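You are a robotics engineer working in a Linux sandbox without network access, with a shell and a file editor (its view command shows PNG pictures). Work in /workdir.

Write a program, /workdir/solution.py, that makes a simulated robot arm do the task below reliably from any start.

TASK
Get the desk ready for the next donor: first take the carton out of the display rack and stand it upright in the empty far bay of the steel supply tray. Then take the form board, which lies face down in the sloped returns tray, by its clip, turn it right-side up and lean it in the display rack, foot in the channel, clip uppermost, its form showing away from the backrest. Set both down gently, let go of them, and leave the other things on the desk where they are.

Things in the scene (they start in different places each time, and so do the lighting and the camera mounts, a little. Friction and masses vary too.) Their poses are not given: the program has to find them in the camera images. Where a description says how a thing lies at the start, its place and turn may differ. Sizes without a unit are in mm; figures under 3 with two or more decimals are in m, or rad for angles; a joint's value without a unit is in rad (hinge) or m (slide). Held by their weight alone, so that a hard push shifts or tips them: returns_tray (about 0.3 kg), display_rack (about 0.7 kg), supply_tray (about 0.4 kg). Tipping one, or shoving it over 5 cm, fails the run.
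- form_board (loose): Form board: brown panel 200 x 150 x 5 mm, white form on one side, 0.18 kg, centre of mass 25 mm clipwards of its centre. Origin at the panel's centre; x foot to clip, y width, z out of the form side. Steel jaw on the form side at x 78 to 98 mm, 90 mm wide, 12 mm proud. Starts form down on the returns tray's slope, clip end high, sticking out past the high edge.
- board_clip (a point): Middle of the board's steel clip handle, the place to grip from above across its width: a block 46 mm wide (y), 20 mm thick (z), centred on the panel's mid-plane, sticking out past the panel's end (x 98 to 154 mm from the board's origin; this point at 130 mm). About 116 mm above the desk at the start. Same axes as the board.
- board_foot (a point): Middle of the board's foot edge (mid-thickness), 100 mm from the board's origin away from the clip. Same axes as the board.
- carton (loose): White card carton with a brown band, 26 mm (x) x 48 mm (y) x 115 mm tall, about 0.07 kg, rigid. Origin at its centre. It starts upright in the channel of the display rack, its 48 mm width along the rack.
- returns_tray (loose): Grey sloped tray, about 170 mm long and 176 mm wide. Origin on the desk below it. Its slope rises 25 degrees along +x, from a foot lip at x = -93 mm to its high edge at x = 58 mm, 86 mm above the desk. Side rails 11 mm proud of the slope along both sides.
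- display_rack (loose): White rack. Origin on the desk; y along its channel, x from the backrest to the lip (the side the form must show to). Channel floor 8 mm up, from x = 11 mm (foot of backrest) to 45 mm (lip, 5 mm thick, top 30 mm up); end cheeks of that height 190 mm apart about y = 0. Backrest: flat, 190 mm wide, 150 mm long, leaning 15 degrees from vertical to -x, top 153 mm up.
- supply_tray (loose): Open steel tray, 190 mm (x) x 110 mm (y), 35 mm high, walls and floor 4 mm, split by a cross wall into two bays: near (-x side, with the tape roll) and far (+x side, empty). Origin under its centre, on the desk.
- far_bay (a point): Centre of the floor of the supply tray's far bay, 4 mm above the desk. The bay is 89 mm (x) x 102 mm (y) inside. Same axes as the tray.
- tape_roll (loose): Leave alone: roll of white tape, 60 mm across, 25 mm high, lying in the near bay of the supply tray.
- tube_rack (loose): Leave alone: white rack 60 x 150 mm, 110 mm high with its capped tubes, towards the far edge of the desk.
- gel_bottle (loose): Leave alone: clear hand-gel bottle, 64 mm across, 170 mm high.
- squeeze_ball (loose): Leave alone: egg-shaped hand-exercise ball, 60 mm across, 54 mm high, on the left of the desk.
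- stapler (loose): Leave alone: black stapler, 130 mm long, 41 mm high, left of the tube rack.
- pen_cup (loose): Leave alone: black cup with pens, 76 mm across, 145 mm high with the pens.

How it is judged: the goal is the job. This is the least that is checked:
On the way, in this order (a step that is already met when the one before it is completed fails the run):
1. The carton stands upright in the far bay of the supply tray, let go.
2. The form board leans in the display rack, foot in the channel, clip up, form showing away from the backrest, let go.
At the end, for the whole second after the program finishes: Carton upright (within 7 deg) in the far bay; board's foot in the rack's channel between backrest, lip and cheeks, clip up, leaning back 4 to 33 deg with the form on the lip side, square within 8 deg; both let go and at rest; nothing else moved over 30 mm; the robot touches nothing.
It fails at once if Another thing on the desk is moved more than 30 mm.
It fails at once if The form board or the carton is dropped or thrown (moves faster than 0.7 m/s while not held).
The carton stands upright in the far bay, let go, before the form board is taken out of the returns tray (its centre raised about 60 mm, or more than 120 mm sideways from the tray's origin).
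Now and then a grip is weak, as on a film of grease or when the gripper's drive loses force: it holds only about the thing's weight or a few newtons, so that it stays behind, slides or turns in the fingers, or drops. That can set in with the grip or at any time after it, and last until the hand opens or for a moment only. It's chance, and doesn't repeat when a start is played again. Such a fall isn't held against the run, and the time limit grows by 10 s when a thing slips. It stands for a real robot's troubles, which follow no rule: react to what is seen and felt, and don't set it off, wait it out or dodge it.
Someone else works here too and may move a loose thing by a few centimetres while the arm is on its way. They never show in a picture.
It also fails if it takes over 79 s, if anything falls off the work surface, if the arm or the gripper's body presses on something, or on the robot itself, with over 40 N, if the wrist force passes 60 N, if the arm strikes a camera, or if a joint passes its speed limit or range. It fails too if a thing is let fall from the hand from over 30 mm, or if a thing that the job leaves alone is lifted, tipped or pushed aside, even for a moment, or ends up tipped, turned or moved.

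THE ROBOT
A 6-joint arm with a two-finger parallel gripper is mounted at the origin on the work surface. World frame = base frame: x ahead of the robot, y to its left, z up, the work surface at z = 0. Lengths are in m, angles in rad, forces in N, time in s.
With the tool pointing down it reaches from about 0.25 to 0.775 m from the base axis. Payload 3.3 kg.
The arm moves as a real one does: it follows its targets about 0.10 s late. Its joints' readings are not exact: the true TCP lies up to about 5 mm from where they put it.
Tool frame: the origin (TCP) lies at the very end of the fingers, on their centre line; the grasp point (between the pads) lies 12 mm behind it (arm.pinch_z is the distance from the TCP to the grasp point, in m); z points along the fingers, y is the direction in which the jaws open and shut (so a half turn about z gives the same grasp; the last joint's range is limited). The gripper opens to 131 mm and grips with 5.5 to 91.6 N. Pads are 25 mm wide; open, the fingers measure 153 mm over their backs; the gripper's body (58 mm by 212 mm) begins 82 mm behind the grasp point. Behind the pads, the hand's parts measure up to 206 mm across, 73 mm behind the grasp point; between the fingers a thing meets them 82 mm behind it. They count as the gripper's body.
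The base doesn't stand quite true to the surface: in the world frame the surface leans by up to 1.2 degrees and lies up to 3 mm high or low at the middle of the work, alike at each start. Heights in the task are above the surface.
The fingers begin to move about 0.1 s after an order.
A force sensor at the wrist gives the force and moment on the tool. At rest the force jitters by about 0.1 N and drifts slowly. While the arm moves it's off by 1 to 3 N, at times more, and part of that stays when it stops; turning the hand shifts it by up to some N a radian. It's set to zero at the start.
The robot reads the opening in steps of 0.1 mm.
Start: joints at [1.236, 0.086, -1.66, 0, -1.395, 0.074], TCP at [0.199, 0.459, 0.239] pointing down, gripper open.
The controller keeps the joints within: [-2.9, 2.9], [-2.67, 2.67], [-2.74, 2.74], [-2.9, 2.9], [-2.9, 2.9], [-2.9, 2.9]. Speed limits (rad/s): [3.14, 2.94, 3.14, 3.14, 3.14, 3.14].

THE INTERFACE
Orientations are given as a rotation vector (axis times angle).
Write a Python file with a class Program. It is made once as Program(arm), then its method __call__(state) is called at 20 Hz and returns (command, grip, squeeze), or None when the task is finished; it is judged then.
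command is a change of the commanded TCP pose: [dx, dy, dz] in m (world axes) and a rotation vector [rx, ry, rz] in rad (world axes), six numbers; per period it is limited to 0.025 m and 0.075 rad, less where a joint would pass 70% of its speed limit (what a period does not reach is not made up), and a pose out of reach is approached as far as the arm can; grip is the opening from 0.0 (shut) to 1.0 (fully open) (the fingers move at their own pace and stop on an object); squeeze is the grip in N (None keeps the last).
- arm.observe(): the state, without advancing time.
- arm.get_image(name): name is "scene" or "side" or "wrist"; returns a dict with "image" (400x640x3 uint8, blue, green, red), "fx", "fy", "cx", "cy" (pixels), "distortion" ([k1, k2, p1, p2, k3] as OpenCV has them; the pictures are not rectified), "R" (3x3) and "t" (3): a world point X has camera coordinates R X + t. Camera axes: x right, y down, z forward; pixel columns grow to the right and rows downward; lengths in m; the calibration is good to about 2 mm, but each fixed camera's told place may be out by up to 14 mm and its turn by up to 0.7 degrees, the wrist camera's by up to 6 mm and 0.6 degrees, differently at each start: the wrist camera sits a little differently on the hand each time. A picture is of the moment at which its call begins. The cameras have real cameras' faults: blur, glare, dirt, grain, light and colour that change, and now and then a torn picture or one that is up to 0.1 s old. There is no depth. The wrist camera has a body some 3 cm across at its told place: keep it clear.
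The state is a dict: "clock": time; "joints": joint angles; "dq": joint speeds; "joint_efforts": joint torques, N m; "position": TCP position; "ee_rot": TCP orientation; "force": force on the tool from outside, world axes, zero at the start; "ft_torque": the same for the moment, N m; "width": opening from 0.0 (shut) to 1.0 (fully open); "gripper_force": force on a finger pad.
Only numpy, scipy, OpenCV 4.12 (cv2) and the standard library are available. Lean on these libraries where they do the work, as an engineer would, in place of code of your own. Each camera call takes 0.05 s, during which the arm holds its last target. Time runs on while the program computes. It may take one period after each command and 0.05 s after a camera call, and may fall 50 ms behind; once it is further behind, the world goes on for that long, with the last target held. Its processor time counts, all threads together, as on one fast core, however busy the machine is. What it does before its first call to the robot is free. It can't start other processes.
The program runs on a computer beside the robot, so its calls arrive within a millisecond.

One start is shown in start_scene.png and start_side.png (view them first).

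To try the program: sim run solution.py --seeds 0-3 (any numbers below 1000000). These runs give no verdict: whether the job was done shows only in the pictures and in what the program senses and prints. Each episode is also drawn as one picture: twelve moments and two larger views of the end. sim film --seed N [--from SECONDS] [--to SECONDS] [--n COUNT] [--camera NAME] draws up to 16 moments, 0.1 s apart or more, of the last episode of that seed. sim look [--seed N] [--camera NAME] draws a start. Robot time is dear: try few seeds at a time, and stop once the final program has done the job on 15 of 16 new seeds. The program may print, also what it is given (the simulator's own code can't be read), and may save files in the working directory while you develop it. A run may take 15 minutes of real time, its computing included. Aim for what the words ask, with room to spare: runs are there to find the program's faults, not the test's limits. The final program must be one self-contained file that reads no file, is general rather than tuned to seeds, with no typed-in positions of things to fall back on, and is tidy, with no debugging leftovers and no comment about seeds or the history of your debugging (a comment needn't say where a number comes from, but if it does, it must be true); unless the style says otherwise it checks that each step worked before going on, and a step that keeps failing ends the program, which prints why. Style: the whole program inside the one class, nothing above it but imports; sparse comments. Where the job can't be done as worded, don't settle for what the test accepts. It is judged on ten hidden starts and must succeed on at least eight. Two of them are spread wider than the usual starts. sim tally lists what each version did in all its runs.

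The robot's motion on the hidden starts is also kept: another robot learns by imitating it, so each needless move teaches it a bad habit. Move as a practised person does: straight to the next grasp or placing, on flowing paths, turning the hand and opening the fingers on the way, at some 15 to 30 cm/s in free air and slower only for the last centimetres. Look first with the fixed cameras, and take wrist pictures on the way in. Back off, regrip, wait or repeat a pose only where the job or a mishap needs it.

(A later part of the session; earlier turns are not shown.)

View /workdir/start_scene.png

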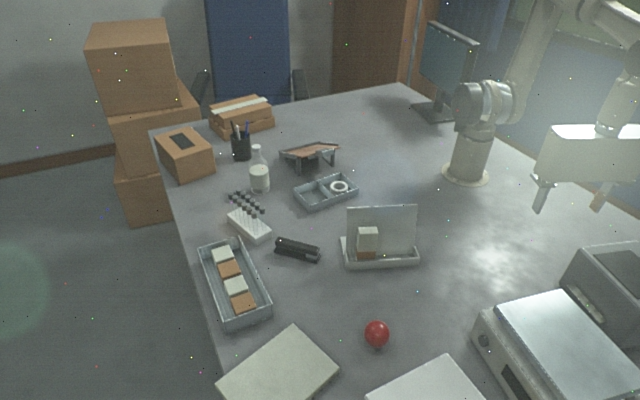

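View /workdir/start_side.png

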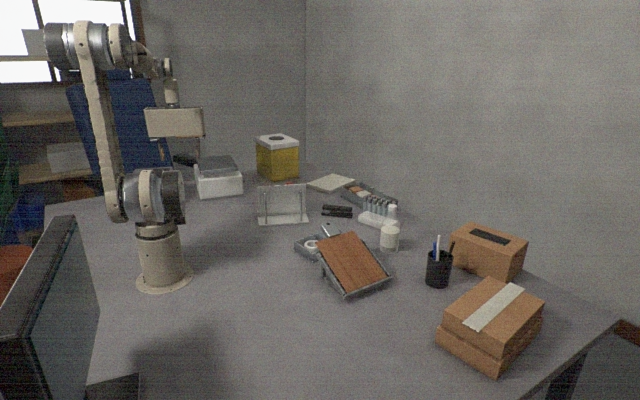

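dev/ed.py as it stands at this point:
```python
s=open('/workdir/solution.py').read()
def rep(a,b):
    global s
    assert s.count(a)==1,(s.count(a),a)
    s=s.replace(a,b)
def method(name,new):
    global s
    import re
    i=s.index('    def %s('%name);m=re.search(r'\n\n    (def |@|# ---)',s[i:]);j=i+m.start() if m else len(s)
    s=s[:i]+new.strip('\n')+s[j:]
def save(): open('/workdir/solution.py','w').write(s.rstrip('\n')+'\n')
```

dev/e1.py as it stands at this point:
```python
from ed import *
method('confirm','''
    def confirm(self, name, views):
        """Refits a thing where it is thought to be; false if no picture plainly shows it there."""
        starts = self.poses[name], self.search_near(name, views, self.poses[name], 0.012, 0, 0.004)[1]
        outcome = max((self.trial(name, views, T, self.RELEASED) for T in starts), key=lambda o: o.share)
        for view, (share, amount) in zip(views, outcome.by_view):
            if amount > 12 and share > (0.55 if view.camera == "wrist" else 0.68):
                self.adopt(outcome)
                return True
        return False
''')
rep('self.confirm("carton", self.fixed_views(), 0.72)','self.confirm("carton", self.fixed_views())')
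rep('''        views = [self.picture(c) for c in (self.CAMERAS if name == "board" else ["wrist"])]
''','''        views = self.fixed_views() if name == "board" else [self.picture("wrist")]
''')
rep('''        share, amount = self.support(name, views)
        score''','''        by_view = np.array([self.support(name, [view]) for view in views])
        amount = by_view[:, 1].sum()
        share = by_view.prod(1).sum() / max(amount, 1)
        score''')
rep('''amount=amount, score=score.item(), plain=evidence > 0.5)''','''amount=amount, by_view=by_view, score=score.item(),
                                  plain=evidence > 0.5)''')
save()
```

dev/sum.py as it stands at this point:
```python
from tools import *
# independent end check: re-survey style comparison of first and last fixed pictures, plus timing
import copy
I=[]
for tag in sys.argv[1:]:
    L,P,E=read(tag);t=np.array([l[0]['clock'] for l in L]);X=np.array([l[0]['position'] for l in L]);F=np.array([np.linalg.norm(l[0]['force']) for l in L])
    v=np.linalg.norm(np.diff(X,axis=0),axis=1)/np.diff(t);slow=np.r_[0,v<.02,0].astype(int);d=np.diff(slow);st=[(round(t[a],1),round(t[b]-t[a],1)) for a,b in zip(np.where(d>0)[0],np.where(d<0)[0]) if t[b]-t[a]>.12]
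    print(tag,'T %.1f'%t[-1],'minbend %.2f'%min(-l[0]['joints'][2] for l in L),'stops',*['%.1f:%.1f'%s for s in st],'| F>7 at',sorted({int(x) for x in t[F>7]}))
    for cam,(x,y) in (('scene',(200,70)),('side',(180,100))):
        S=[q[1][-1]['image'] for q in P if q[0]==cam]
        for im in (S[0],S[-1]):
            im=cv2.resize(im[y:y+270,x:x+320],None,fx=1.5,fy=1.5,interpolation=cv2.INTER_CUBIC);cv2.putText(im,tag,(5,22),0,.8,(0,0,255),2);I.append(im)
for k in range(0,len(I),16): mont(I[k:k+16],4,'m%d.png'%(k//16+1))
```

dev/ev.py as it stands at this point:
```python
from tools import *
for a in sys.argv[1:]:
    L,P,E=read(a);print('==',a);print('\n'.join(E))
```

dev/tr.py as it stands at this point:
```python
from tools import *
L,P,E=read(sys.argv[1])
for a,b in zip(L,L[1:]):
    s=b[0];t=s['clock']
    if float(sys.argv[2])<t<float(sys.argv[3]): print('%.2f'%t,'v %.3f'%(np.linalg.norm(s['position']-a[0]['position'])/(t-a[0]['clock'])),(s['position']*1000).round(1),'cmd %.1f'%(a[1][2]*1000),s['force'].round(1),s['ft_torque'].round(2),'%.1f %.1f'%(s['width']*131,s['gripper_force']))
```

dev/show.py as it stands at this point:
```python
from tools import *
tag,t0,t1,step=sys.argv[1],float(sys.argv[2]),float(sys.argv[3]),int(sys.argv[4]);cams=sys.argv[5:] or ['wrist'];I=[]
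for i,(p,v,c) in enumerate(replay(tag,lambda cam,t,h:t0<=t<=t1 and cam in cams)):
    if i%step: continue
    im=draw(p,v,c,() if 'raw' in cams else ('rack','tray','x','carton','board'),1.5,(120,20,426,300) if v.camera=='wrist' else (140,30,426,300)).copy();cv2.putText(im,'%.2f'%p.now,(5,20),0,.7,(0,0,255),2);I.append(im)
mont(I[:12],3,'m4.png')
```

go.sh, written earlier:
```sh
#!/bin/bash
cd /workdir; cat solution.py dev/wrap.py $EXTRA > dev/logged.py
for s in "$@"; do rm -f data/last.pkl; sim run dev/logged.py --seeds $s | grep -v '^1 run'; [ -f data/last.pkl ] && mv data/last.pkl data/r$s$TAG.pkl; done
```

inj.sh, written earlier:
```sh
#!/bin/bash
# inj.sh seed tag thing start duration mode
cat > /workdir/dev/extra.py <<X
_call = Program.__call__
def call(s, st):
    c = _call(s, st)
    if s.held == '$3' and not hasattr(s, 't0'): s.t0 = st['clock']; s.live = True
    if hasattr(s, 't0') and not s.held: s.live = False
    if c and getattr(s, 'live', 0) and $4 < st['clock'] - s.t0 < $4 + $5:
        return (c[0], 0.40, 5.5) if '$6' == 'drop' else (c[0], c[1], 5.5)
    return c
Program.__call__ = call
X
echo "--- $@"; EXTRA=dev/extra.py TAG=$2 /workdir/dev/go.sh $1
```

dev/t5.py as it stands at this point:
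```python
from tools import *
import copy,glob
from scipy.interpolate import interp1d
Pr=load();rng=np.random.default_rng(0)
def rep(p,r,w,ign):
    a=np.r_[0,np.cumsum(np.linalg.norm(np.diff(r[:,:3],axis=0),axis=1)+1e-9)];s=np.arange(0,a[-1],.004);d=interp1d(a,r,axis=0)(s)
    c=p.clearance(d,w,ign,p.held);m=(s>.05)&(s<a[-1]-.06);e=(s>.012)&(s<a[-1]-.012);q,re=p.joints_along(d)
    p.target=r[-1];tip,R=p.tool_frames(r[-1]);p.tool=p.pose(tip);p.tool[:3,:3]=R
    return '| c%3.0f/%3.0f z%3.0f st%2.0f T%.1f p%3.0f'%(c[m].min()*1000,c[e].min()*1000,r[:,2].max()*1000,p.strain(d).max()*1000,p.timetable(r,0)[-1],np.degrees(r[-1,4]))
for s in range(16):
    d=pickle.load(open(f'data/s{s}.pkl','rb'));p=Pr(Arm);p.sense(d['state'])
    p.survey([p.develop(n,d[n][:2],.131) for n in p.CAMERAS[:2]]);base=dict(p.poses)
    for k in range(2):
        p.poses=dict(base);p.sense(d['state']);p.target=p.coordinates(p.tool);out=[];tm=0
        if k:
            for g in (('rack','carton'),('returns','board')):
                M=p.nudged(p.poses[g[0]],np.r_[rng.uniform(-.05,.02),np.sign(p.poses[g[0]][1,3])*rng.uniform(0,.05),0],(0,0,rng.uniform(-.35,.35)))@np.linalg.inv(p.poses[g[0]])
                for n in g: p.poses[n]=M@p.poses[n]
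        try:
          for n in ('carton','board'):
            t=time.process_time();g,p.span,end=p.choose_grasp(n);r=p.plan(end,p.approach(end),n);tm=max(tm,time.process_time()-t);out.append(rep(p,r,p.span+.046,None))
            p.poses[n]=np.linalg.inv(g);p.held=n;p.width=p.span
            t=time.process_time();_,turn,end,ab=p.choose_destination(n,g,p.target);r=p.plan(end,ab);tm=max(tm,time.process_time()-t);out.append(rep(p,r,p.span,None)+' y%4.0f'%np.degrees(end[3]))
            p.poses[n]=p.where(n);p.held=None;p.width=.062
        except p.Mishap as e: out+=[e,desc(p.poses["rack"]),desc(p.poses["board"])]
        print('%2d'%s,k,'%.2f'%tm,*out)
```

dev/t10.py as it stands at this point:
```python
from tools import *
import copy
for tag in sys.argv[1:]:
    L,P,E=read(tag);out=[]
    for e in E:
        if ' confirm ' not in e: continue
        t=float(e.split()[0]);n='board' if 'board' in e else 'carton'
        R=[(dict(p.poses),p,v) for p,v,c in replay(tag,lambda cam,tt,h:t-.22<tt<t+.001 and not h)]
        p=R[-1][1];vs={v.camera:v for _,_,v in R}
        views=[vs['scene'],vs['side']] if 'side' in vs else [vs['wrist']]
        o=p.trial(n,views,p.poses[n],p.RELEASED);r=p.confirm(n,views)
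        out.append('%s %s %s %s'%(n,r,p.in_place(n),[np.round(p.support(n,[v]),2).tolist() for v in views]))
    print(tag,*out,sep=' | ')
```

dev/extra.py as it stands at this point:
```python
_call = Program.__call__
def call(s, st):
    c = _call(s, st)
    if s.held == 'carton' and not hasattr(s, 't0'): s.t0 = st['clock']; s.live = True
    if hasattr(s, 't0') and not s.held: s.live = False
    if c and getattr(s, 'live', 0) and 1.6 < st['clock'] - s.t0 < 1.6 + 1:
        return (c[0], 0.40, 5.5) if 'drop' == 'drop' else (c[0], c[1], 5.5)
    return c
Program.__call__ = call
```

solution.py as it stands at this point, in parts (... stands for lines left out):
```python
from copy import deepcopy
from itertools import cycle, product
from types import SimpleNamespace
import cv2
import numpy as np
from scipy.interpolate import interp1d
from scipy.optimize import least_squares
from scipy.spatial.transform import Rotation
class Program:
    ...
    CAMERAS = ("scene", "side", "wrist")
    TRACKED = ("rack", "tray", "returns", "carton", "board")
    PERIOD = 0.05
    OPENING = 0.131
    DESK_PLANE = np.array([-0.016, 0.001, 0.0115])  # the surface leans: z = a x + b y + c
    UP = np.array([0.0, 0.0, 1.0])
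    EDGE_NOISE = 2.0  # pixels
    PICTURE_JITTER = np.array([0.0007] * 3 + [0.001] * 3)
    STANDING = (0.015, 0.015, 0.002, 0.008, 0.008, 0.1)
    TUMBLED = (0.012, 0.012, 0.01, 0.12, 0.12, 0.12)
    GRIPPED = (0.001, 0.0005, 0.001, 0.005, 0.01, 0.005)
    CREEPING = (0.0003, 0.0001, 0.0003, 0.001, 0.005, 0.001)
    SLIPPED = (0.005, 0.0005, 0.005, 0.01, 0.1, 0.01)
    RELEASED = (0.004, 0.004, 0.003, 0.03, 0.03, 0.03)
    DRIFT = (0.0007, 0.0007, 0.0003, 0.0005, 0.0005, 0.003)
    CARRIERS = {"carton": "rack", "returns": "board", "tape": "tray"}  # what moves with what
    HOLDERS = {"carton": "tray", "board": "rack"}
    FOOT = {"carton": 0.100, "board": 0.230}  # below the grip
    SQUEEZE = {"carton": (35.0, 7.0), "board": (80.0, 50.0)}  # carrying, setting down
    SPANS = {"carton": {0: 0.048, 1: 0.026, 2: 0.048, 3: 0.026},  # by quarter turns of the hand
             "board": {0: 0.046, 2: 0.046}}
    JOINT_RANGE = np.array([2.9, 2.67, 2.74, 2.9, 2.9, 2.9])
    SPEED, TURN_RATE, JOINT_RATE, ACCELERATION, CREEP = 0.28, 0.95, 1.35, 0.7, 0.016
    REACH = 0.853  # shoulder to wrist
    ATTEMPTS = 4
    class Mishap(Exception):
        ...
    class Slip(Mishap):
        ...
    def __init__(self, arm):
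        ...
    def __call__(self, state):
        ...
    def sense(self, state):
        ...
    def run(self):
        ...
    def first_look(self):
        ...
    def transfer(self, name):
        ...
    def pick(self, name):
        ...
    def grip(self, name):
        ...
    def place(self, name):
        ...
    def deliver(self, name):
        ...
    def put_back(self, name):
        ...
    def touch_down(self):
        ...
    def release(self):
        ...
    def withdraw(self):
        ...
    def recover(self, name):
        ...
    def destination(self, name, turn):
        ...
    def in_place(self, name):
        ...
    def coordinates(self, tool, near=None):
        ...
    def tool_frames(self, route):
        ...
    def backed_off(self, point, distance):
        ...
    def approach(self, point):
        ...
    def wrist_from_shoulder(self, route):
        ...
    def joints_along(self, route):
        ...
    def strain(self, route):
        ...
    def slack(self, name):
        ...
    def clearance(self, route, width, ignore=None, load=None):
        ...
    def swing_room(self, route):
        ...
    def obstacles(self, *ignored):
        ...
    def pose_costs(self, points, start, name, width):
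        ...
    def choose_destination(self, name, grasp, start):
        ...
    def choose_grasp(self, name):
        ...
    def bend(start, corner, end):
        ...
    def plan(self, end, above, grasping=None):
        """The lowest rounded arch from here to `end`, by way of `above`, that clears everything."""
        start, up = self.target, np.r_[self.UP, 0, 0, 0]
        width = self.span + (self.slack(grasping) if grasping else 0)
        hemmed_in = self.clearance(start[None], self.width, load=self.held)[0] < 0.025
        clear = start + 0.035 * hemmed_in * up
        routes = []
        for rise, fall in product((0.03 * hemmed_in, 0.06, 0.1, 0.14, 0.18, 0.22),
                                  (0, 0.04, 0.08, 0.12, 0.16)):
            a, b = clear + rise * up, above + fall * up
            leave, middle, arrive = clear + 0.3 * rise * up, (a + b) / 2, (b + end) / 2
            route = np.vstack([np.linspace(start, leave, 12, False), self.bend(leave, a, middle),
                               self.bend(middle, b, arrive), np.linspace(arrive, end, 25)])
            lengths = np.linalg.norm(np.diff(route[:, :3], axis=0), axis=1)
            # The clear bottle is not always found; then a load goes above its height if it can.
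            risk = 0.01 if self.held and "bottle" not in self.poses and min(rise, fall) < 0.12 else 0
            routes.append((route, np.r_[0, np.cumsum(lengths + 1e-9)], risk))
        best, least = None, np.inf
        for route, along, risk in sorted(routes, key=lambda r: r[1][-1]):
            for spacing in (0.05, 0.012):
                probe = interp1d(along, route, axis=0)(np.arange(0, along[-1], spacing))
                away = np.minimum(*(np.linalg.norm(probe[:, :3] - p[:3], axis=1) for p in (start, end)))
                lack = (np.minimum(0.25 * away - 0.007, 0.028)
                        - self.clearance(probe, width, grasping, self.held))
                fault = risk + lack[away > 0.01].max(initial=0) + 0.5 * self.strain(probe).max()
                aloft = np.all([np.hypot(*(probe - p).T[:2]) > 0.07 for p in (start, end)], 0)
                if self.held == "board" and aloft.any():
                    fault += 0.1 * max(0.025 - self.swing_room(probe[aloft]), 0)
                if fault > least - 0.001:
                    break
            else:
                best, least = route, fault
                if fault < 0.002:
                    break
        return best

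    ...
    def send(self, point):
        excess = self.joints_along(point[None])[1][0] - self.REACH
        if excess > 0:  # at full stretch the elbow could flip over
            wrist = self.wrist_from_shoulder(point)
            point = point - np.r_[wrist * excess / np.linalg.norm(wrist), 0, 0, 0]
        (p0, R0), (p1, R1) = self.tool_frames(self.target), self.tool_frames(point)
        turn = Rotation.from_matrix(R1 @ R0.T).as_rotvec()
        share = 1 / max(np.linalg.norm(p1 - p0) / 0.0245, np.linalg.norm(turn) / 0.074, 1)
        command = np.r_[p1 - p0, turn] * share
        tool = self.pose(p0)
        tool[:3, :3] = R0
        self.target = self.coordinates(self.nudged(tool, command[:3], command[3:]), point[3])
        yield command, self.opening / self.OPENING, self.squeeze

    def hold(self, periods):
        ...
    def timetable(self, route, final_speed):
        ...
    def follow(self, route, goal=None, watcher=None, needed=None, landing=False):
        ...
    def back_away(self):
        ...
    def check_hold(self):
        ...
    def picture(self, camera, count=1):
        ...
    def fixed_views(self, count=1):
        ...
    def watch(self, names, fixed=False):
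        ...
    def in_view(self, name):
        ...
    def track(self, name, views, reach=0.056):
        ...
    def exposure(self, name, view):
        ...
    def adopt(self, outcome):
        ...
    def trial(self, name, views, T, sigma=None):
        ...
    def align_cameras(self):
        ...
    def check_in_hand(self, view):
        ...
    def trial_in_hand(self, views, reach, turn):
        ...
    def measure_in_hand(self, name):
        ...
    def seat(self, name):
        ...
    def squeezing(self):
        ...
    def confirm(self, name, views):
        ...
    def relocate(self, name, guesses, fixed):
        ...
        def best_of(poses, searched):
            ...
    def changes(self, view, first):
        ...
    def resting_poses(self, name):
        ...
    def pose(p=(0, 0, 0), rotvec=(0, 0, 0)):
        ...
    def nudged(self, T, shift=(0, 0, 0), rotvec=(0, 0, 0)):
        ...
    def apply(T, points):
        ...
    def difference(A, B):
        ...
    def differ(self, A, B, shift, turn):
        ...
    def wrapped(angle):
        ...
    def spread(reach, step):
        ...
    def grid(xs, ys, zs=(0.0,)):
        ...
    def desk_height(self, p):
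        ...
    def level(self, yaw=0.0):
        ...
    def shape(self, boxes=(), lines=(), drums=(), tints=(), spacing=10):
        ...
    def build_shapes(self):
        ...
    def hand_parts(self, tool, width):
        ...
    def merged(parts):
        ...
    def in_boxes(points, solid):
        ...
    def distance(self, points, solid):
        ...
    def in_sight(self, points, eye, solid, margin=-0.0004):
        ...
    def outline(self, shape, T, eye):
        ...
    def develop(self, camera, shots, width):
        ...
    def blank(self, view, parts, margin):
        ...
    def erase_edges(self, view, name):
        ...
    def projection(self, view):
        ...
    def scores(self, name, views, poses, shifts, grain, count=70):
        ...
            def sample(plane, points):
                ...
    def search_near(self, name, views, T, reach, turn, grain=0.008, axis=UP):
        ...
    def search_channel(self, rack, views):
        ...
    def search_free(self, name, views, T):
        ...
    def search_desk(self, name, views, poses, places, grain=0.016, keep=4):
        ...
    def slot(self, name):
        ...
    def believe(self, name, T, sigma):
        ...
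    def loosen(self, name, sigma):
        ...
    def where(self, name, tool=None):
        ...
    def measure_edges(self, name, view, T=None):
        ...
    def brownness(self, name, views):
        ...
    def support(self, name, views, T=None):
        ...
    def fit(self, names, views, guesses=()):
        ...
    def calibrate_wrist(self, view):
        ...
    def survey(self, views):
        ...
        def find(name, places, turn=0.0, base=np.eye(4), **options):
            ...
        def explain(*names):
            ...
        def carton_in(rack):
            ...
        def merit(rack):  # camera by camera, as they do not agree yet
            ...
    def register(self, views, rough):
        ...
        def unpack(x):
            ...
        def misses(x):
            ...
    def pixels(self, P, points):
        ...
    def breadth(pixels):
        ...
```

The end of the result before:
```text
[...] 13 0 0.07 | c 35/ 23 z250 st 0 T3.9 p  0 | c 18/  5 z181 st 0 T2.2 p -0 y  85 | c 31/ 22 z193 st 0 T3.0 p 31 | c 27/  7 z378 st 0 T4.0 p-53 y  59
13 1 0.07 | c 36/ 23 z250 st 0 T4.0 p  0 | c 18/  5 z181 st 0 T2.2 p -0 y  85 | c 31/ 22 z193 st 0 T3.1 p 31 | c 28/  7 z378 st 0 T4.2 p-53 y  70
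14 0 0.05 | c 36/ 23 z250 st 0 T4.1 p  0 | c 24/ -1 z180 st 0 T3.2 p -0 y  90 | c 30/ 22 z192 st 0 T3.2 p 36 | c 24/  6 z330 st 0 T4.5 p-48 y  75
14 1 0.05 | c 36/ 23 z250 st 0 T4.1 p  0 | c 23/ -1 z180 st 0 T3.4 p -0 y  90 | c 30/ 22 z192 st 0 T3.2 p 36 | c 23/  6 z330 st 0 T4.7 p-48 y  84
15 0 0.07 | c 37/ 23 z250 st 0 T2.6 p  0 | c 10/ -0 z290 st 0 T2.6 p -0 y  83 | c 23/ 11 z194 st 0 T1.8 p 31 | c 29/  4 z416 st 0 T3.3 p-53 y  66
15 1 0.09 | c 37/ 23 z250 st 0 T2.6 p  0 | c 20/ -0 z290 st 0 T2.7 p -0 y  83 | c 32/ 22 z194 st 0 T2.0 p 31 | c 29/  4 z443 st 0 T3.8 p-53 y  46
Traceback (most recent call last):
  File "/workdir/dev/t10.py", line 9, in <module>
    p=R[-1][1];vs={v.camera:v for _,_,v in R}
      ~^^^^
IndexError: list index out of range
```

```bash
cd /workdir; sed -i 's/t-.22<tt<t+.001/t-.22<tt<t+.01/' dev/t10.py; python3 dev/t10.py 0a 9a 6a 12a 14 111 114 110 8 10 100 7 5 4 2 6
python3 - <<'E'
s=open('/workdir/dev/t5.py').read()
s=s.replace("p.poses[n]=np.linalg.inv(g)","foot=p.apply(p.poses[n],-.23*p.UP);p.poses[n]=np.linalg.inv(g)").replace("            p.poses[n]=p.where(n)","""            if n=='board':
                al=np.all([np.hypot(*(r-q).T[:2])>.07 for q in(r[0],r[-1])],0);out=out[-1:]+['footdist %.0f swing %.0f'%(np.linalg.norm(r[:,:3]-foot,axis=1)[20:].min()*1e3,p.swing_room(r[al])*1e3),'bottle' in p.poses]
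            p.poses[n]=p.where(n)""")
open('/workdir/dev/t11.py','w').write(s)
E
python3 dev/t11.py
```

```text
0a | carton True True [[0.93, 70.73]] | board True True [[0.92, 159.81], [0.8, 36.77]] | carton False True [[0.51, 36.78], [0.53, 29.46]]
9a | carton True True [[0.98, 67.95]] | board True True [[0.91, 125.71], [0.77, 45.36]] | carton True True [[0.95, 39.64], [0.94, 25.62]]
6a | carton True True [[0.83, 62.77]]
12a | carton True True [[0.99, 39.0]]
14 | carton True True [[1.0, 69.55]] | board True True [[0.88, 117.59], [0.89, 50.38]] | carton True True [[0.97, 37.52], [0.0, 0.0]]
111 | carton True True [[0.89, 70.1]] | board True True [[0.94, 175.83], [0.74, 34.23]] | carton True True [[0.9, 37.81], [0.9, 27.08]]
114 | carton True True [[0.98, 58.36]] | board True True [[0.95, 116.55], [0.88, 51.17]] | carton True True [[0.94, 37.28], [0.97, 28.77]]
110 | carton True True [[0.79, 71.54]] | board True True [[0.93, 126.12], [0.8, 45.09]] | carton True True [[0.88, 39.28], [0.81, 20.53]]
8 | carton True True [[0.85, 71.69]] | board True True [[0.95, 182.02], [0.91, 35.58]] | carton True True [[0.84, 37.4], [0.85, 28.49]]
10 | carton True True [[0.91, 63.83]] | board True True [[0.97, 198.89], [0.82, 20.13]] | carton True True [[0.86, 39.23], [0.96, 26.89]]
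100 | carton True True [[0.9, 71.16]] | board True True [[0.9, 186.8], [0.77, 34.88]] | carton True True [[0.86, 38.47], [0.88, 28.09]]
7 | carton True True [[0.91, 57.48]] | board True True [[0.98, 123.86], [0.84, 39.71]] | carton True True [[0.9, 38.69], [0.91, 28.2]]
5 | carton True True [[0.98, 64.0]] | board True True [[0.89, 129.51], [0.82, 42.86]] | carton True True [[0.92, 41.1], [0.91, 26.18]]
4 | carton True True [[0.82, 67.69]] | board True True [[0.93, 179.69], [0.82, 36.13]] | carton True True [[0.87, 38.8], [0.82, 26.99]]
2 | carton True True [[0.88, 71.46]] | board True True [[0.97, 211.91], [0.96, 34.66]] | carton True True [[0.92, 36.93], [0.92, 28.92]]
6 | carton True True [[0.93, 69.04]] | board True True [[0.9, 201.62], [0.84, 34.17]] | carton True True [[0.86, 36.58], [0.94, 29.42]]
 0 0 0.12 | c 29/  6 z431 st 0 T3.8 p-53 y  73 footdist 328 swing 18 True
 0 1 0.14 | c 29/  6 z431 st 0 T3.9 p-53 y  54 footdist 333 swing 32 True
 1 0 0.10 | c 28/  6 z399 st15 T3.9 p-59 y  66 footdist 296 swing 24 True
 1 1 0.11 | c 29/  6 z399 st 0 T4.1 p-76 y  66 footdist 295 swing 20 True
 2 0 0.15 | c 29/  5 z444 st 0 T4.1 p-47 y  61 footdist 375 swing 3 True
 2 1 0.13 | c 29/  5 z444 st 0 T4.2 p-47 y  70 footdist 377 swing 19 True
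 3 0 0.06 | c 23/  7 z329 st 0 T4.5 p-53 y  63 footdist 298 swing 27 True
 3 1 0.06 | c 23/  7 z329 st 0 T4.7 p-53 y  44 footdist 295 swing 20 True
 4 0 0.12 | c 29/  6 z429 st 0 T4.1 p-53 y  63 footdist 331 swing 25 True
 4 1 0.12 | c 27/  6 z429 st 0 T4.3 p-53 y  83 footdist 334 swing 25 True
 5 0 0.18 | c 28/  7 z435 st 0 T4.7 p-47 y  62 footdist 314 swing 23 True
 5 1 0.16 | c 29/  7 z435 st 0 T4.8 p-53 y  47 footdist 314 swing 28 True
 6 0 0.14 | c 29/  8 z444 st 0 T4.1 p-53 y  66 footdist 374 swing 23 True
 6 1 0.12 | c 29/  8 z435 st 0 T4.3 p-53 y  84 footdist 358 swing 7 True
 7 0 0.09 | c 28/  7 z377 st 1 T4.6 p-53 y  76 footdist 309 swing 16 True
 7 1 0.11 | c 29/  7 z428 st 1 T4.8 p-53 y  72 footdist 290 swing 17 True
 8 0 0.12 | c 28/  2 z427 st 0 T4.1 p-64 y  66 footdist 335 swing 20 True
 8 1 0.12 | c 26/  2 z427 st 0 T4.5 p-53 y  79 footdist 333 swing 17 True
 9 0 0.04 | c 24/  6 z311 st 0 T3.6 p-53 y  79 footdist 277 swing 6 True
 9 1 0.11 | c 28/  6 z369 st15 T4.0 p-59 y  76 footdist 293 swing 16 True
10 0 0.14 | c 26/  5 z421 st 0 T4.0 p-76 y  73 footdist 317 swing -6 True
10 1 0.12 | c 29/  5 z427 st 0 T4.1 p-64 y  59 footdist 336 swing 12 True
11 0 0.15 | c 20/  7 z444 st 0 T3.6 p-82 y  57 footdist 365 swing 16 True
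11 1 0.13 | c 29/  7 z444 st 0 T3.8 p-53 y  57 footdist 370 swing 25 True
12 0 0.14 | c 29/  5 z428 st17 T4.3 p-59 y  62 footdist 299 swing 20 True
12 1 0.10 | c 29/  5 z398 st14 T4.5 p-53 y  62 footdist 291 swing 12 True
13 0 0.08 | c 27/  7 z378 st 0 T4.0 p-53 y  59 footdist 314 swing 22 True
13 1 0.07 | c 28/  7 z378 st 0 T4.2 p-53 y  70 footdist 312 swing 23 True
14 0 0.06 | c 24/  6 z330 st 0 T4.5 p-48 y  75 footdist 298 swing 22 True
14 1 0.06 | c 23/  6 z330 st 0 T4.7 p-48 y  84 footdist 294 swing 22 True
15 0 0.11 | c 29/  4 z416 st 0 T3.3 p-53 y  66 footdist 293 swing 8 True
15 1 0.14 | c 29/  4 z443 st 0 T3.8 p-53 y  46 footdist 368 swing 17 True
```

```bash
cd /workdir/dev && cat > e1.py <<'E'
from ed import *
rep('''        excess = self.joints_along(point[None])[1][0] - self.REACH
''','''        joints, reach = self.joints_along(np.array([self.target, point]))
        excess = reach[1] - self.REACH
''')
rep('''        share = 1 / max(np.linalg.norm(p1 - p0) / 0.0245, np.linalg.norm(turn) / 0.074, 1)
''','''        share = 1 / max(np.linalg.norm(p1 - p0) / 0.0245, np.linalg.norm(turn) / 0.074,
                        np.abs(self.wrapped(joints[1] - joints[0])).max() / 0.1015, 1)
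''')
rep("+ 0.5 * self.strain(probe).max()","+ 0.7 * self.strain(probe).max()")
save()
E
python3 e1.py; cd ..
python3 - <<'E'
s=open('/workdir/dev/inj.sh').read()
s=s.replace("    c = _call(s, st)\n","    if '$6' == 'grease': s.squeezing = lambda: True\n    c = _call(s, st)\n")
open('/workdir/dev/inj.sh','w').write(s)
E
dev/inj.sh 9 b board 0.0 99 grease; dev/inj.sh 0 b board 1.6 0.7 drop; dev/go.sh 118; python3 dev/sum.py 9b 0b 118
```

View /workdir/m1.png

```text
--- 9 b board 0.0 99 grease
seed 9: ran (20.15 s, 0.9 s of it while the program computed)
  peaks (forces smoothed over 0.04 s; joint_speed as a share of its limit): {'wrist_N': 10.35, 'joint_speed': 0.44}
  printed:
    12.9 s: the board is slipping in the fingers.
    Done: the carton stands in the far bay and the board leans in the rack.
seed 9 drawn, picture: /workdir/pics/film_67_9.png
--- 0 b board 1.6 0.7 drop
seed 0: ran (30.6 s, 4.45 s of it while the program computed)
  peaks (forces smoothed over 0.04 s; joint_speed as a share of its limit): {'wrist_N': 13.41, 'joint_speed': 0.46}
  printed:
    12.4 s: the board is slipping in the fingers.
    13.3 s: the board slipped out of the fingers.
    20.4 s: the hand met something on the way.
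    Done: the carton stands in the far bay and the board leans in the rack.
seed 0 drawn, picture: /workdir/pics/film_68_0.png
seed 118: ran (25.67 s, 1.17 s of it while the program computed)
  peaks (forces smoothed over 0.04 s; joint_speed as a share of its limit): {'wrist_N': 13.3, 'joint_speed': 0.51}
  printed:
    13.4 s: the board is slipping in the fingers.
    14.7 s: put the board back for a new grip.
    Done: the carton stands in the far bay and the board leans in the rack.
seed 118 drawn, picture: /workdir/pics/film_69_118.png
9b T 18.6 minbend 0.68 stops 0.0:1.2 4.8:0.7 8.1:0.7 11.3:0.7 13.1:0.8 16.8:0.3 17.4:0.4 18.5:0.1 | F>7 at [8]
0b T 29.1 minbend 1.55 stops 0.0:1.3 3.2:0.6 6.7:1.2 10.0:0.7 12.5:5.1 20.0:0.2 21.4:0.7 23.0:0.7 27.3:0.9 | F>7 at [7, 20]
118 T 24.2 minbend 0.28 stops 0.0:1.1 5.5:0.7 9.1:0.8 12.5:0.9 13.4:0.8 14.4:0.6 15.8:0.5 17.2:0.9 22.9:0.3 | F>7 at [9]
```

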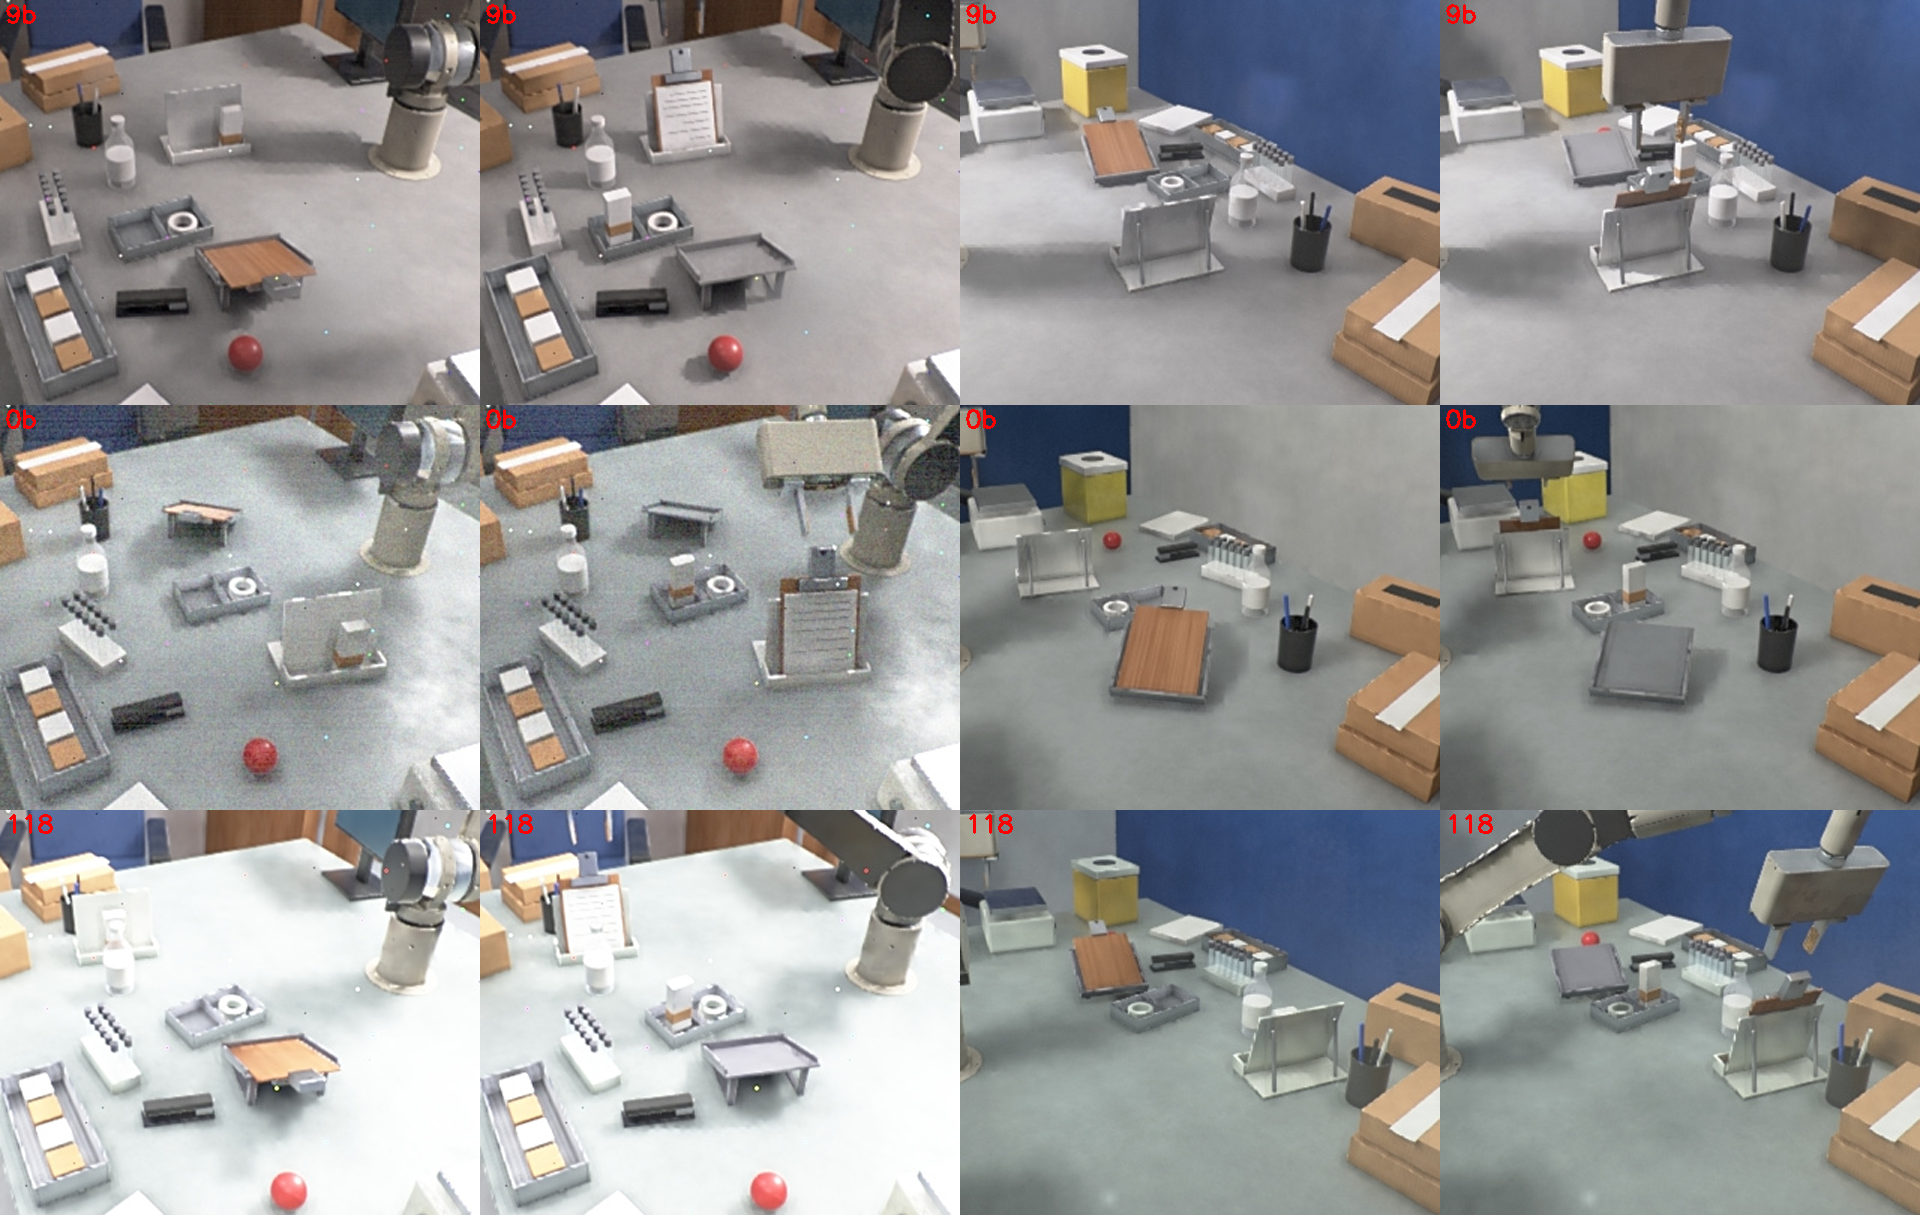

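```bash
cd /workdir; python3 dev/ev.py 118 | awk '$1>11.3 && $1<20'; python3 dev/ev.py 0b | awk '($1>6.3 && $1<8.2) || ($1>12 && $1<24.5)'; python3 dev/tr.py 0b 6.5 8; python3 dev/show.py 118 12.3 14.2 1; sim tally | tail -4
```

View /workdir/m4.png

View /workdir/pics/film_68_0.png

```text
11.38   track board wrist (517.8 306.8 120.3|y75.7 t65.8)
11.58   track board wrist (517.2 305.9 120.5|y75.7 t65.7)
11.78   track board wrist (516.6 305.1 120.6|y75.8 t65.6)
11.98   track board wrist (516.1 305.1 120.8|y75.8 t65.6)
12.58 follow end [0.516 0.305 0.121 1.344 1.045 0.024] None F [-0.4  0.1 -0.1] w 92.0
12.58 grip ['board']
12.73 align_cameras cpu 0.068 
13.03 grip end [0.516 0.305 0.121 1.344 1.045 0.024] (516.1 304.8 120.7|y75.8 t65.6) F [-0.  -0.   0.6] w 45.5
13.03 plan cpu 0.180 
13.03 follow []
13.21   inhand wrist [0.5] [-0.3 -0.1  0.8] [ 0.   0.  -0.1] True gf 11
13.36 measure_in_hand ['board']
13.99 measure_in_hand end [0.516 0.305 0.128 1.344 1.045 0.024] (515.0 301.7 120.2|y75.7 t65.3) F [-0.4 -0.5 -1.2] w 45.9
13.99 put_back ['board']
13.99 follow []
14.47 follow end [0.517 0.308 0.131 1.344 1.045 0.024] (517.0 305.5 124.6|y75.7 t65.0) F [ 0.6 -0.3 -1.2] w 45.9
14.47 release []
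14.68 release end [0.517 0.308 0.131 1.344 1.045 0.024] None F [ 0.2  0.1 -0.3] w 60.2
14.68 put_back end [0.517 0.308 0.131 1.344 1.045 0.024] None F [ 0.2  0.1 -0.3] w 60.2
14.68 recover ['board']
14.72 release []
14.78 release end [0.518 0.309 0.132 1.341 1.042 0.022] None F [ 0.3  0.  -0.4] w 73.9
14.82 follow []
15.93 follow end [0.526 0.342 0.202 1.341 0.73  0.022] None F [ 0.2  0.1 -0.2] w 76.0
15.97   track tray scene (503.1 -32.4 3.6|y6.7 t1.2)
15.97   track rack scene (598.5 -394.0 4.6|y78.6 t1.0)
16.02 relocate cpu 0.112 True board(515.5 301.7 119.2|y75.8 t65.5)
16.02 recover end [0.526 0.342 0.202 1.341 0.73  0.022] None F [ 0.2  0.1 -0.2] w 76.0
16.02 in_place cpu 0.000 False board(515.5 301.7 119.2|y75.8 t65.5)
16.02 choose_grasp cpu 0.044  board(515.5 301.7 119.2|y75.8 t65.5)
16.02 plan cpu 0.004 
16.02 follow ['board']
16.37   track board wrist (515.2 301.8 119.0|y75.8 t65.5)
16.57   track board wrist (515.2 301.7 119.2|y75.9 t65.4)
16.77   track board wrist (515.0 301.2 118.8|y76.0 t65.5)
17.32 follow end [0.515 0.301 0.119 1.343 1.043 0.02 ] None F [-0.2 -0.1  0.2] w 92.0
17.32 grip ['board']
17.47 align_cameras cpu 0.073 
17.77 grip end [0.515 0.301 0.119 1.343 1.043 0.02 ] (515.1 301.1 118.9|y76.0 t65.5) F [-0.1 -0.3 -0.4] w 45.5
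17.77 plan cpu 0.186 
17.77 follow []
17.97   inhand wrist [0.54] [-0.7 -0.1 -0.2] [ 0.   0.4 -0. ] False gf 80
18.17   inhand scene [0.98] [-0.7 -0.1 -0.2] [ 0.   0.2 -0. ] False gf 80
18.37   inhand wrist [0.68] [-0.9 -0.1 -0.1] [-0.   0.5 -0. ] False gf 80
18.57   inhand side [0.9] [-0.9 -0.1 -0.3] [ 0.   0.4 -0. ] False gf 80
18.67   track rack scene (598.8 -394.1 4.5|y78.7 t1.0)
18.77   inhand wrist [0.84] [-0.9 -0.1 -0.5] [ 0.   0.5 -0.1] False gf 80
18.97   inhand scene [0.9] [-0.9 -0.1 -0.5] [ 0.   0.5 -0.1] False gf 80
19.07   track rack scene (598.9 -394.0 4.4|y78.7 t1.0)
19.17   inhand wrist [0.84] [-1.  -0.1 -0.5] [ 0.   0.5 -0. ] False gf 80
19.37   inhand side [0.99] [-1.  -0.1 -0.6] [ 0.   0.5 -0. ] False gf 80
19.47   track rack scene (598.9 -393.9 4.3|y78.8 t1.0)
19.57   inhand wrist [0.75] [-1.  -0.1 -0.7] [ 0.   0.6 -0. ] False gf 80
19.77   inhand scene [0.93] [-1.  -0.1 -0.7] [ 0.   0.6 -0. ] False gf 80
19.87   track rack scene (599.0 -393.9 4.2|y78.8 t1.0)
19.97   inhand wrist [0.7] [-1.  -0.1 -0.8] [0.  0.6 0. ] False gf 80
6.33   track tray wrist (470.8 -47.0 4.4|y-6.5 t1.3)
6.67 follow end [ 0.519 -0.05   0.115  1.458  0.008  0.019] (519.0 -50.9 113.3|y83.5 t1.2) F [-0.1  0.2 -1. ] w 47.9
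6.67 touch_down []
7.58 touch_down end [ 0.519 -0.05   0.103  1.458  0.007  0.019] (518.8 -50.9 98.9|y83.5 t1.3) F [-3.6  0.9 13.4] w 47.9
7.58 release []
7.78 release end [ 0.519 -0.05   0.103  1.458  0.007  0.019] None F [0.1 0.4 0.4] w 62.3
7.78 confirm cpu 0.020 True carton(516.8 -51.3 105.6|y83.4 t1.4)
7.78 in_place cpu 0.000 True carton(516.8 -51.3 105.6|y83.4 t1.4)
7.78 choose_grasp cpu 0.036  board(457.0 -222.1 120.1|y46.3 t65.8)
7.78 plan cpu 0.004 
7.78 follow ['board']
12.07   track rack scene (384.0 226.4 6.0|y74.9 t0.9)
12.18   inhand wrist [0.58] [-0.2 -0.1 -1.9] [-0.   0.7  0.2] False gf 5
12.38   inhand scene [0.32] [-0.2 -0.1 -1.9] [-0.   0.7  0.2] True gf 0
12.38 measure_in_hand ['board']
13.32 recover ['board']
13.37 release []
13.77 release end [ 0.421  0.06   0.406  1.11  -0.133  0.01 ] None F [-0.1  0.1  0.3] w 60.5
14.12   track tray scene (470.8 -47.5 3.7|y-6.4 t1.3)
14.12   track rack scene (381.9 233.9 6.9|y67.5 t1.1)
14.22 relocate cpu 3.604 True board(226.8 191.6 25.3|y112.5 t85.3)
14.22 recover end [ 0.421  0.06   0.406  1.11  -0.133  0.01 ] None F [-0.1  0.1  0.2] w 76.0
14.22 in_place cpu 0.000 False board(226.8 191.6 25.3|y112.5 t85.3)
14.22 choose_grasp cpu 0.028  board(226.8 191.6 25.3|y112.5 t85.3)
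14.22 plan cpu 0.063 
14.22 follow ['board']
17.64   track board wrist (225.5 191.8 21.1|y112.9 t86.8)
17.84   track board wrist (225.2 191.8 20.3|y113.0 t87.1)
18.04   track board wrist (225.0 191.8 21.1|y113.1 t86.5)
18.24   track board wrist (225.3 192.0 22.6|y113.2 t85.9)
18.44   track board wrist (225.2 192.6 22.8|y113.4 t86.0)
18.64   track board wrist (225.3 193.4 23.1|y113.4 t85.9)
18.84   track board wrist (225.7 194.3 23.3|y113.2 t85.8)
19.04   track board wrist (225.9 195.0 23.1|y113.1 t85.8)
19.24   track board wrist (226.1 195.3 22.9|y113.0 t85.8)
19.44   track board wrist (226.2 195.3 23.0|y113.0 t85.8)
19.64   track board wrist (226.5 194.9 23.3|y113.0 t85.8)
20.39 recover ['board']
20.44 release []
20.49 release end [0.225 0.196 0.036 1.988 0.798 0.018] None F [-1.2 -0.8 -1.4] w 71.9
20.54 follow []
21.54 follow end [0.225 0.196 0.101 1.988 0.798 0.018] None F [-1.3 -0.4 -1. ] w 76.0
21.59   track tray scene (470.7 -47.8 3.4|y-6.3 t1.3)
21.59   track rack scene (381.7 234.2 7.4|y67.4 t1.1)
21.64 relocate cpu 0.116 True board(226.4 194.4 23.3|y112.9 t85.4)
21.64 recover end [0.225 0.196 0.101 1.988 0.798 0.018] None F [-1.3 -0.4 -1. ] w 76.0
21.64 in_place cpu 0.000 False board(226.4 194.4 23.3|y112.9 t85.4)
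21.64 choose_grasp cpu 0.031  board(226.4 194.4 23.3|y112.9 t85.4)
21.64 follow ['board']
22.00   track board wrist (226.4 194.6 23.0|y112.9 t85.5)
22.20   track board wrist (226.5 194.5 22.8|y112.9 t85.5)
22.40   track board wrist (226.4 194.7 23.0|y113.0 t85.4)
22.60   track board wrist (226.5 194.7 23.2|y113.0 t85.4)
23.05 follow end [0.226 0.195 0.027 1.983 0.89  0.014] None F [-1.5 -1.1 -0.5] w 71.9
23.05 grip ['board']
23.20 align_cameras cpu 0.070 
23.45 grip end [0.226 0.195 0.027 1.983 0.89  0.014] (227.2 195.0 23.2|y113.0 t85.4) F [-1.1 -0.2 -0.1] w 45.5
23.45 plan cpu 0.127 
23.45 follow []
23.60   inhand wrist [0.61] [-0.1  0.1  0.1] [-0.1  0.1 -0. ] False gf 80
23.80   inhand scene [0.92] [-0.2  0.   0.1] [-0.  -0.1  0. ] False gf 80
24.00   inhand wrist [0.71] [-0.4 -0.1  0.3] [-0.1  0.2  0. ] False gf 80
24.20   inhand side [0.99] [-0.4 -0.1  0.2] [-0.1  0.2  0. ] False gf 80
24.30   track rack scene (382.1 235.2 7.8|y67.5 t1.1)
24.40   inhand wrist [0.68] [-0.6 -0.1  0.4] [-0.   0.4 -0. ] False gf 80
6.53 v 0.042 [518.5 -51.4 110. ] cmd 117.5 [-1.  -0.5 -1. ] [-0.   -0.02 -0.01] 47.9 7.0
6.58 v 0.035 [518.6 -50.8 108.3] cmd 116.4 [-1.1 -0.  -0.9] [ 0.01 -0.02 -0.  ] 47.9 7.0
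6.62 v 0.029 [518.6 -50.4 106.9] cmd 115.4 [-1.   0.2 -0.6] [ 0.01 -0.02 -0.  ] 47.9 7.0
6.67 v 0.024 [518.7 -50.2 105.7] cmd 114.5 [-0.1  0.2 -1. ] [-0.   -0.15  0.  ] 47.9 7.0
6.72 v 0.021 [518.7 -50.  104.7] cmd 113.7 [-0.2  0.2 -0.4] [ 0.01 -0.02  0.  ] 47.9 7.0
6.78 v 0.019 [518.7 -49.9 103.8] cmd 112.9 [-0.9 -0.   0.3] [-0.02  0.03  0.  ] 47.9 7.0
6.83 v 0.016 [518.8 -50.  103. ] cmd 112.1 [-0.6  0.1  0.6] [-0.01  0.05  0.  ] 47.9 7.0
6.88 v 0.017 [518.8 -50.  102.1] cmd 111.3 [-0.9  0.1  0.8] [-0.    0.08  0.  ] 47.9 7.0
6.92 v 0.017 [518.8 -50.  101.3] cmd 110.5 [-1.4  0.5  0.9] [-0.01  0.07  0.01] 47.9 7.0
6.97 v 0.018 [518.7 -50.  100.4] cmd 109.7 [-1.   0.2  0.8] [0.01 0.07 0.  ] 47.9 7.0
7.03 v 0.018 [518.7 -50.   99.5] cmd 108.9 [-0.9 -0.   0.4] [-0.    0.06  0.01] 47.9 7.0
7.08 v 0.018 [518.7 -50.   98.6] cmd 108.1 [-0.9  0.2  0.7] [0.01 0.05 0.01] 47.9 7.0
7.12 v 0.017 [518.7 -50.   97.8] cmd 107.3 [-1.1  0.3  1. ] [0.02 0.03 0.01] 47.9 7.0
7.17 v 0.017 [518.6 -50.   96.9] cmd 106.5 [-1.1  0.6  0.7] [0.01 0.03 0.01] 47.9 7.0
7.22 v 0.017 [518.6 -50.   96.1] cmd 105.7 [-0.7  0.5  0.6] [0.01 0.04 0.  ] 47.9 7.0
7.28 v 0.016 [518.6 -50.   95.3] cmd 104.9 [-0.7  0.2  0.2] [ 0.01  0.03 -0.01] 47.9 7.0
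7.33 v 0.016 [518.6 -50.   94.5] cmd 104.1 [-0.3  0.3  0.5] [-0.    0.04  0.01] 47.9 7.0
7.38 v 0.016 [518.6 -50.   93.7] cmd 103.3 [-0.3  0.2  0.5] [0.   0.04 0.01] 47.9 7.0
7.42 v 0.016 [518.6 -50.   92.9] cmd 102.5 [-1.   0.3  0.4] [-0.01  0.03  0.01] 47.9 7.0
7.47 v 0.016 [518.6 -49.9  92. ] cmd 101.7 [-0.7  0.2  0.4] [-0.    0.03 -0.01] 47.9 7.0
7.53 v 0.011 [518.5 -50.   91.5] cmd 100.9 [-4.4  1.  14.6] [ 0.14  0.95 -0.01] 47.9 7.0
7.58 v 0.004 [518.4 -50.1  91.4] cmd 103.0 [-3.6  0.9 13.4] [0.16 0.79 0.  ] 47.9 7.0
7.62 v 0.000 [518.4 -50.1  91.4] cmd 103.0 [-3.5  0.9 12.7] [ 0.17  0.81 -0.01] 47.9 7.0
7.67 v 0.001 [518.4 -50.1  91.4] cmd 103.0 [-3.5  0.9 13. ] [ 0.17  0.8  -0.  ] 47.9 7.0
7.72 v 0.001 [518.5 -50.1  91.3] cmd 103.0 [0.6 0.2 1. ] [-0.   -0.12  0.01] 52.9 0.0
7.78 v 0.001 [518.4 -50.1  91.3] cmd 103.0 [0.1 0.4 0.4] [ 0.01 -0.06 -0.01] 62.3 0.0
7.88 v 0.000 [518.4 -50.1  91.3] cmd 104.8 [-0.1  0.4 -0.2] [ 0.   -0.03 -0.01] 75.8 0.0
7.92 v 0.000 [518.4 -50.1  91.3] cmd 106.6 [-0.2  0.3  0. ] [ 0.01 -0.03  0.  ] 77.3 0.0
7.97 v 0.005 [518.2 -50.1  91.3] cmd 110.9 [ 0.4  0.1 -0.7] [ 0.   -0.12  0.  ] 82.8 0.0
version 13, dev/logged.py: 1 runs, on seeds 9; peak wrist force 10 N, highest fall 0 mm, largest shift of a thing to be left alone 3 mm
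version 14, dev/logged.py: 1 runs, on seeds 0; peak wrist force 13 N, highest fall 123 mm, largest shift of a thing to be left alone 6 mm
version 15, dev/logged.py: 1 runs, on seeds 118; peak wrist force 13 N, highest fall 0 mm, largest shift of a thing to be left alone 0 mm
The program as it stands hasn't run.
```

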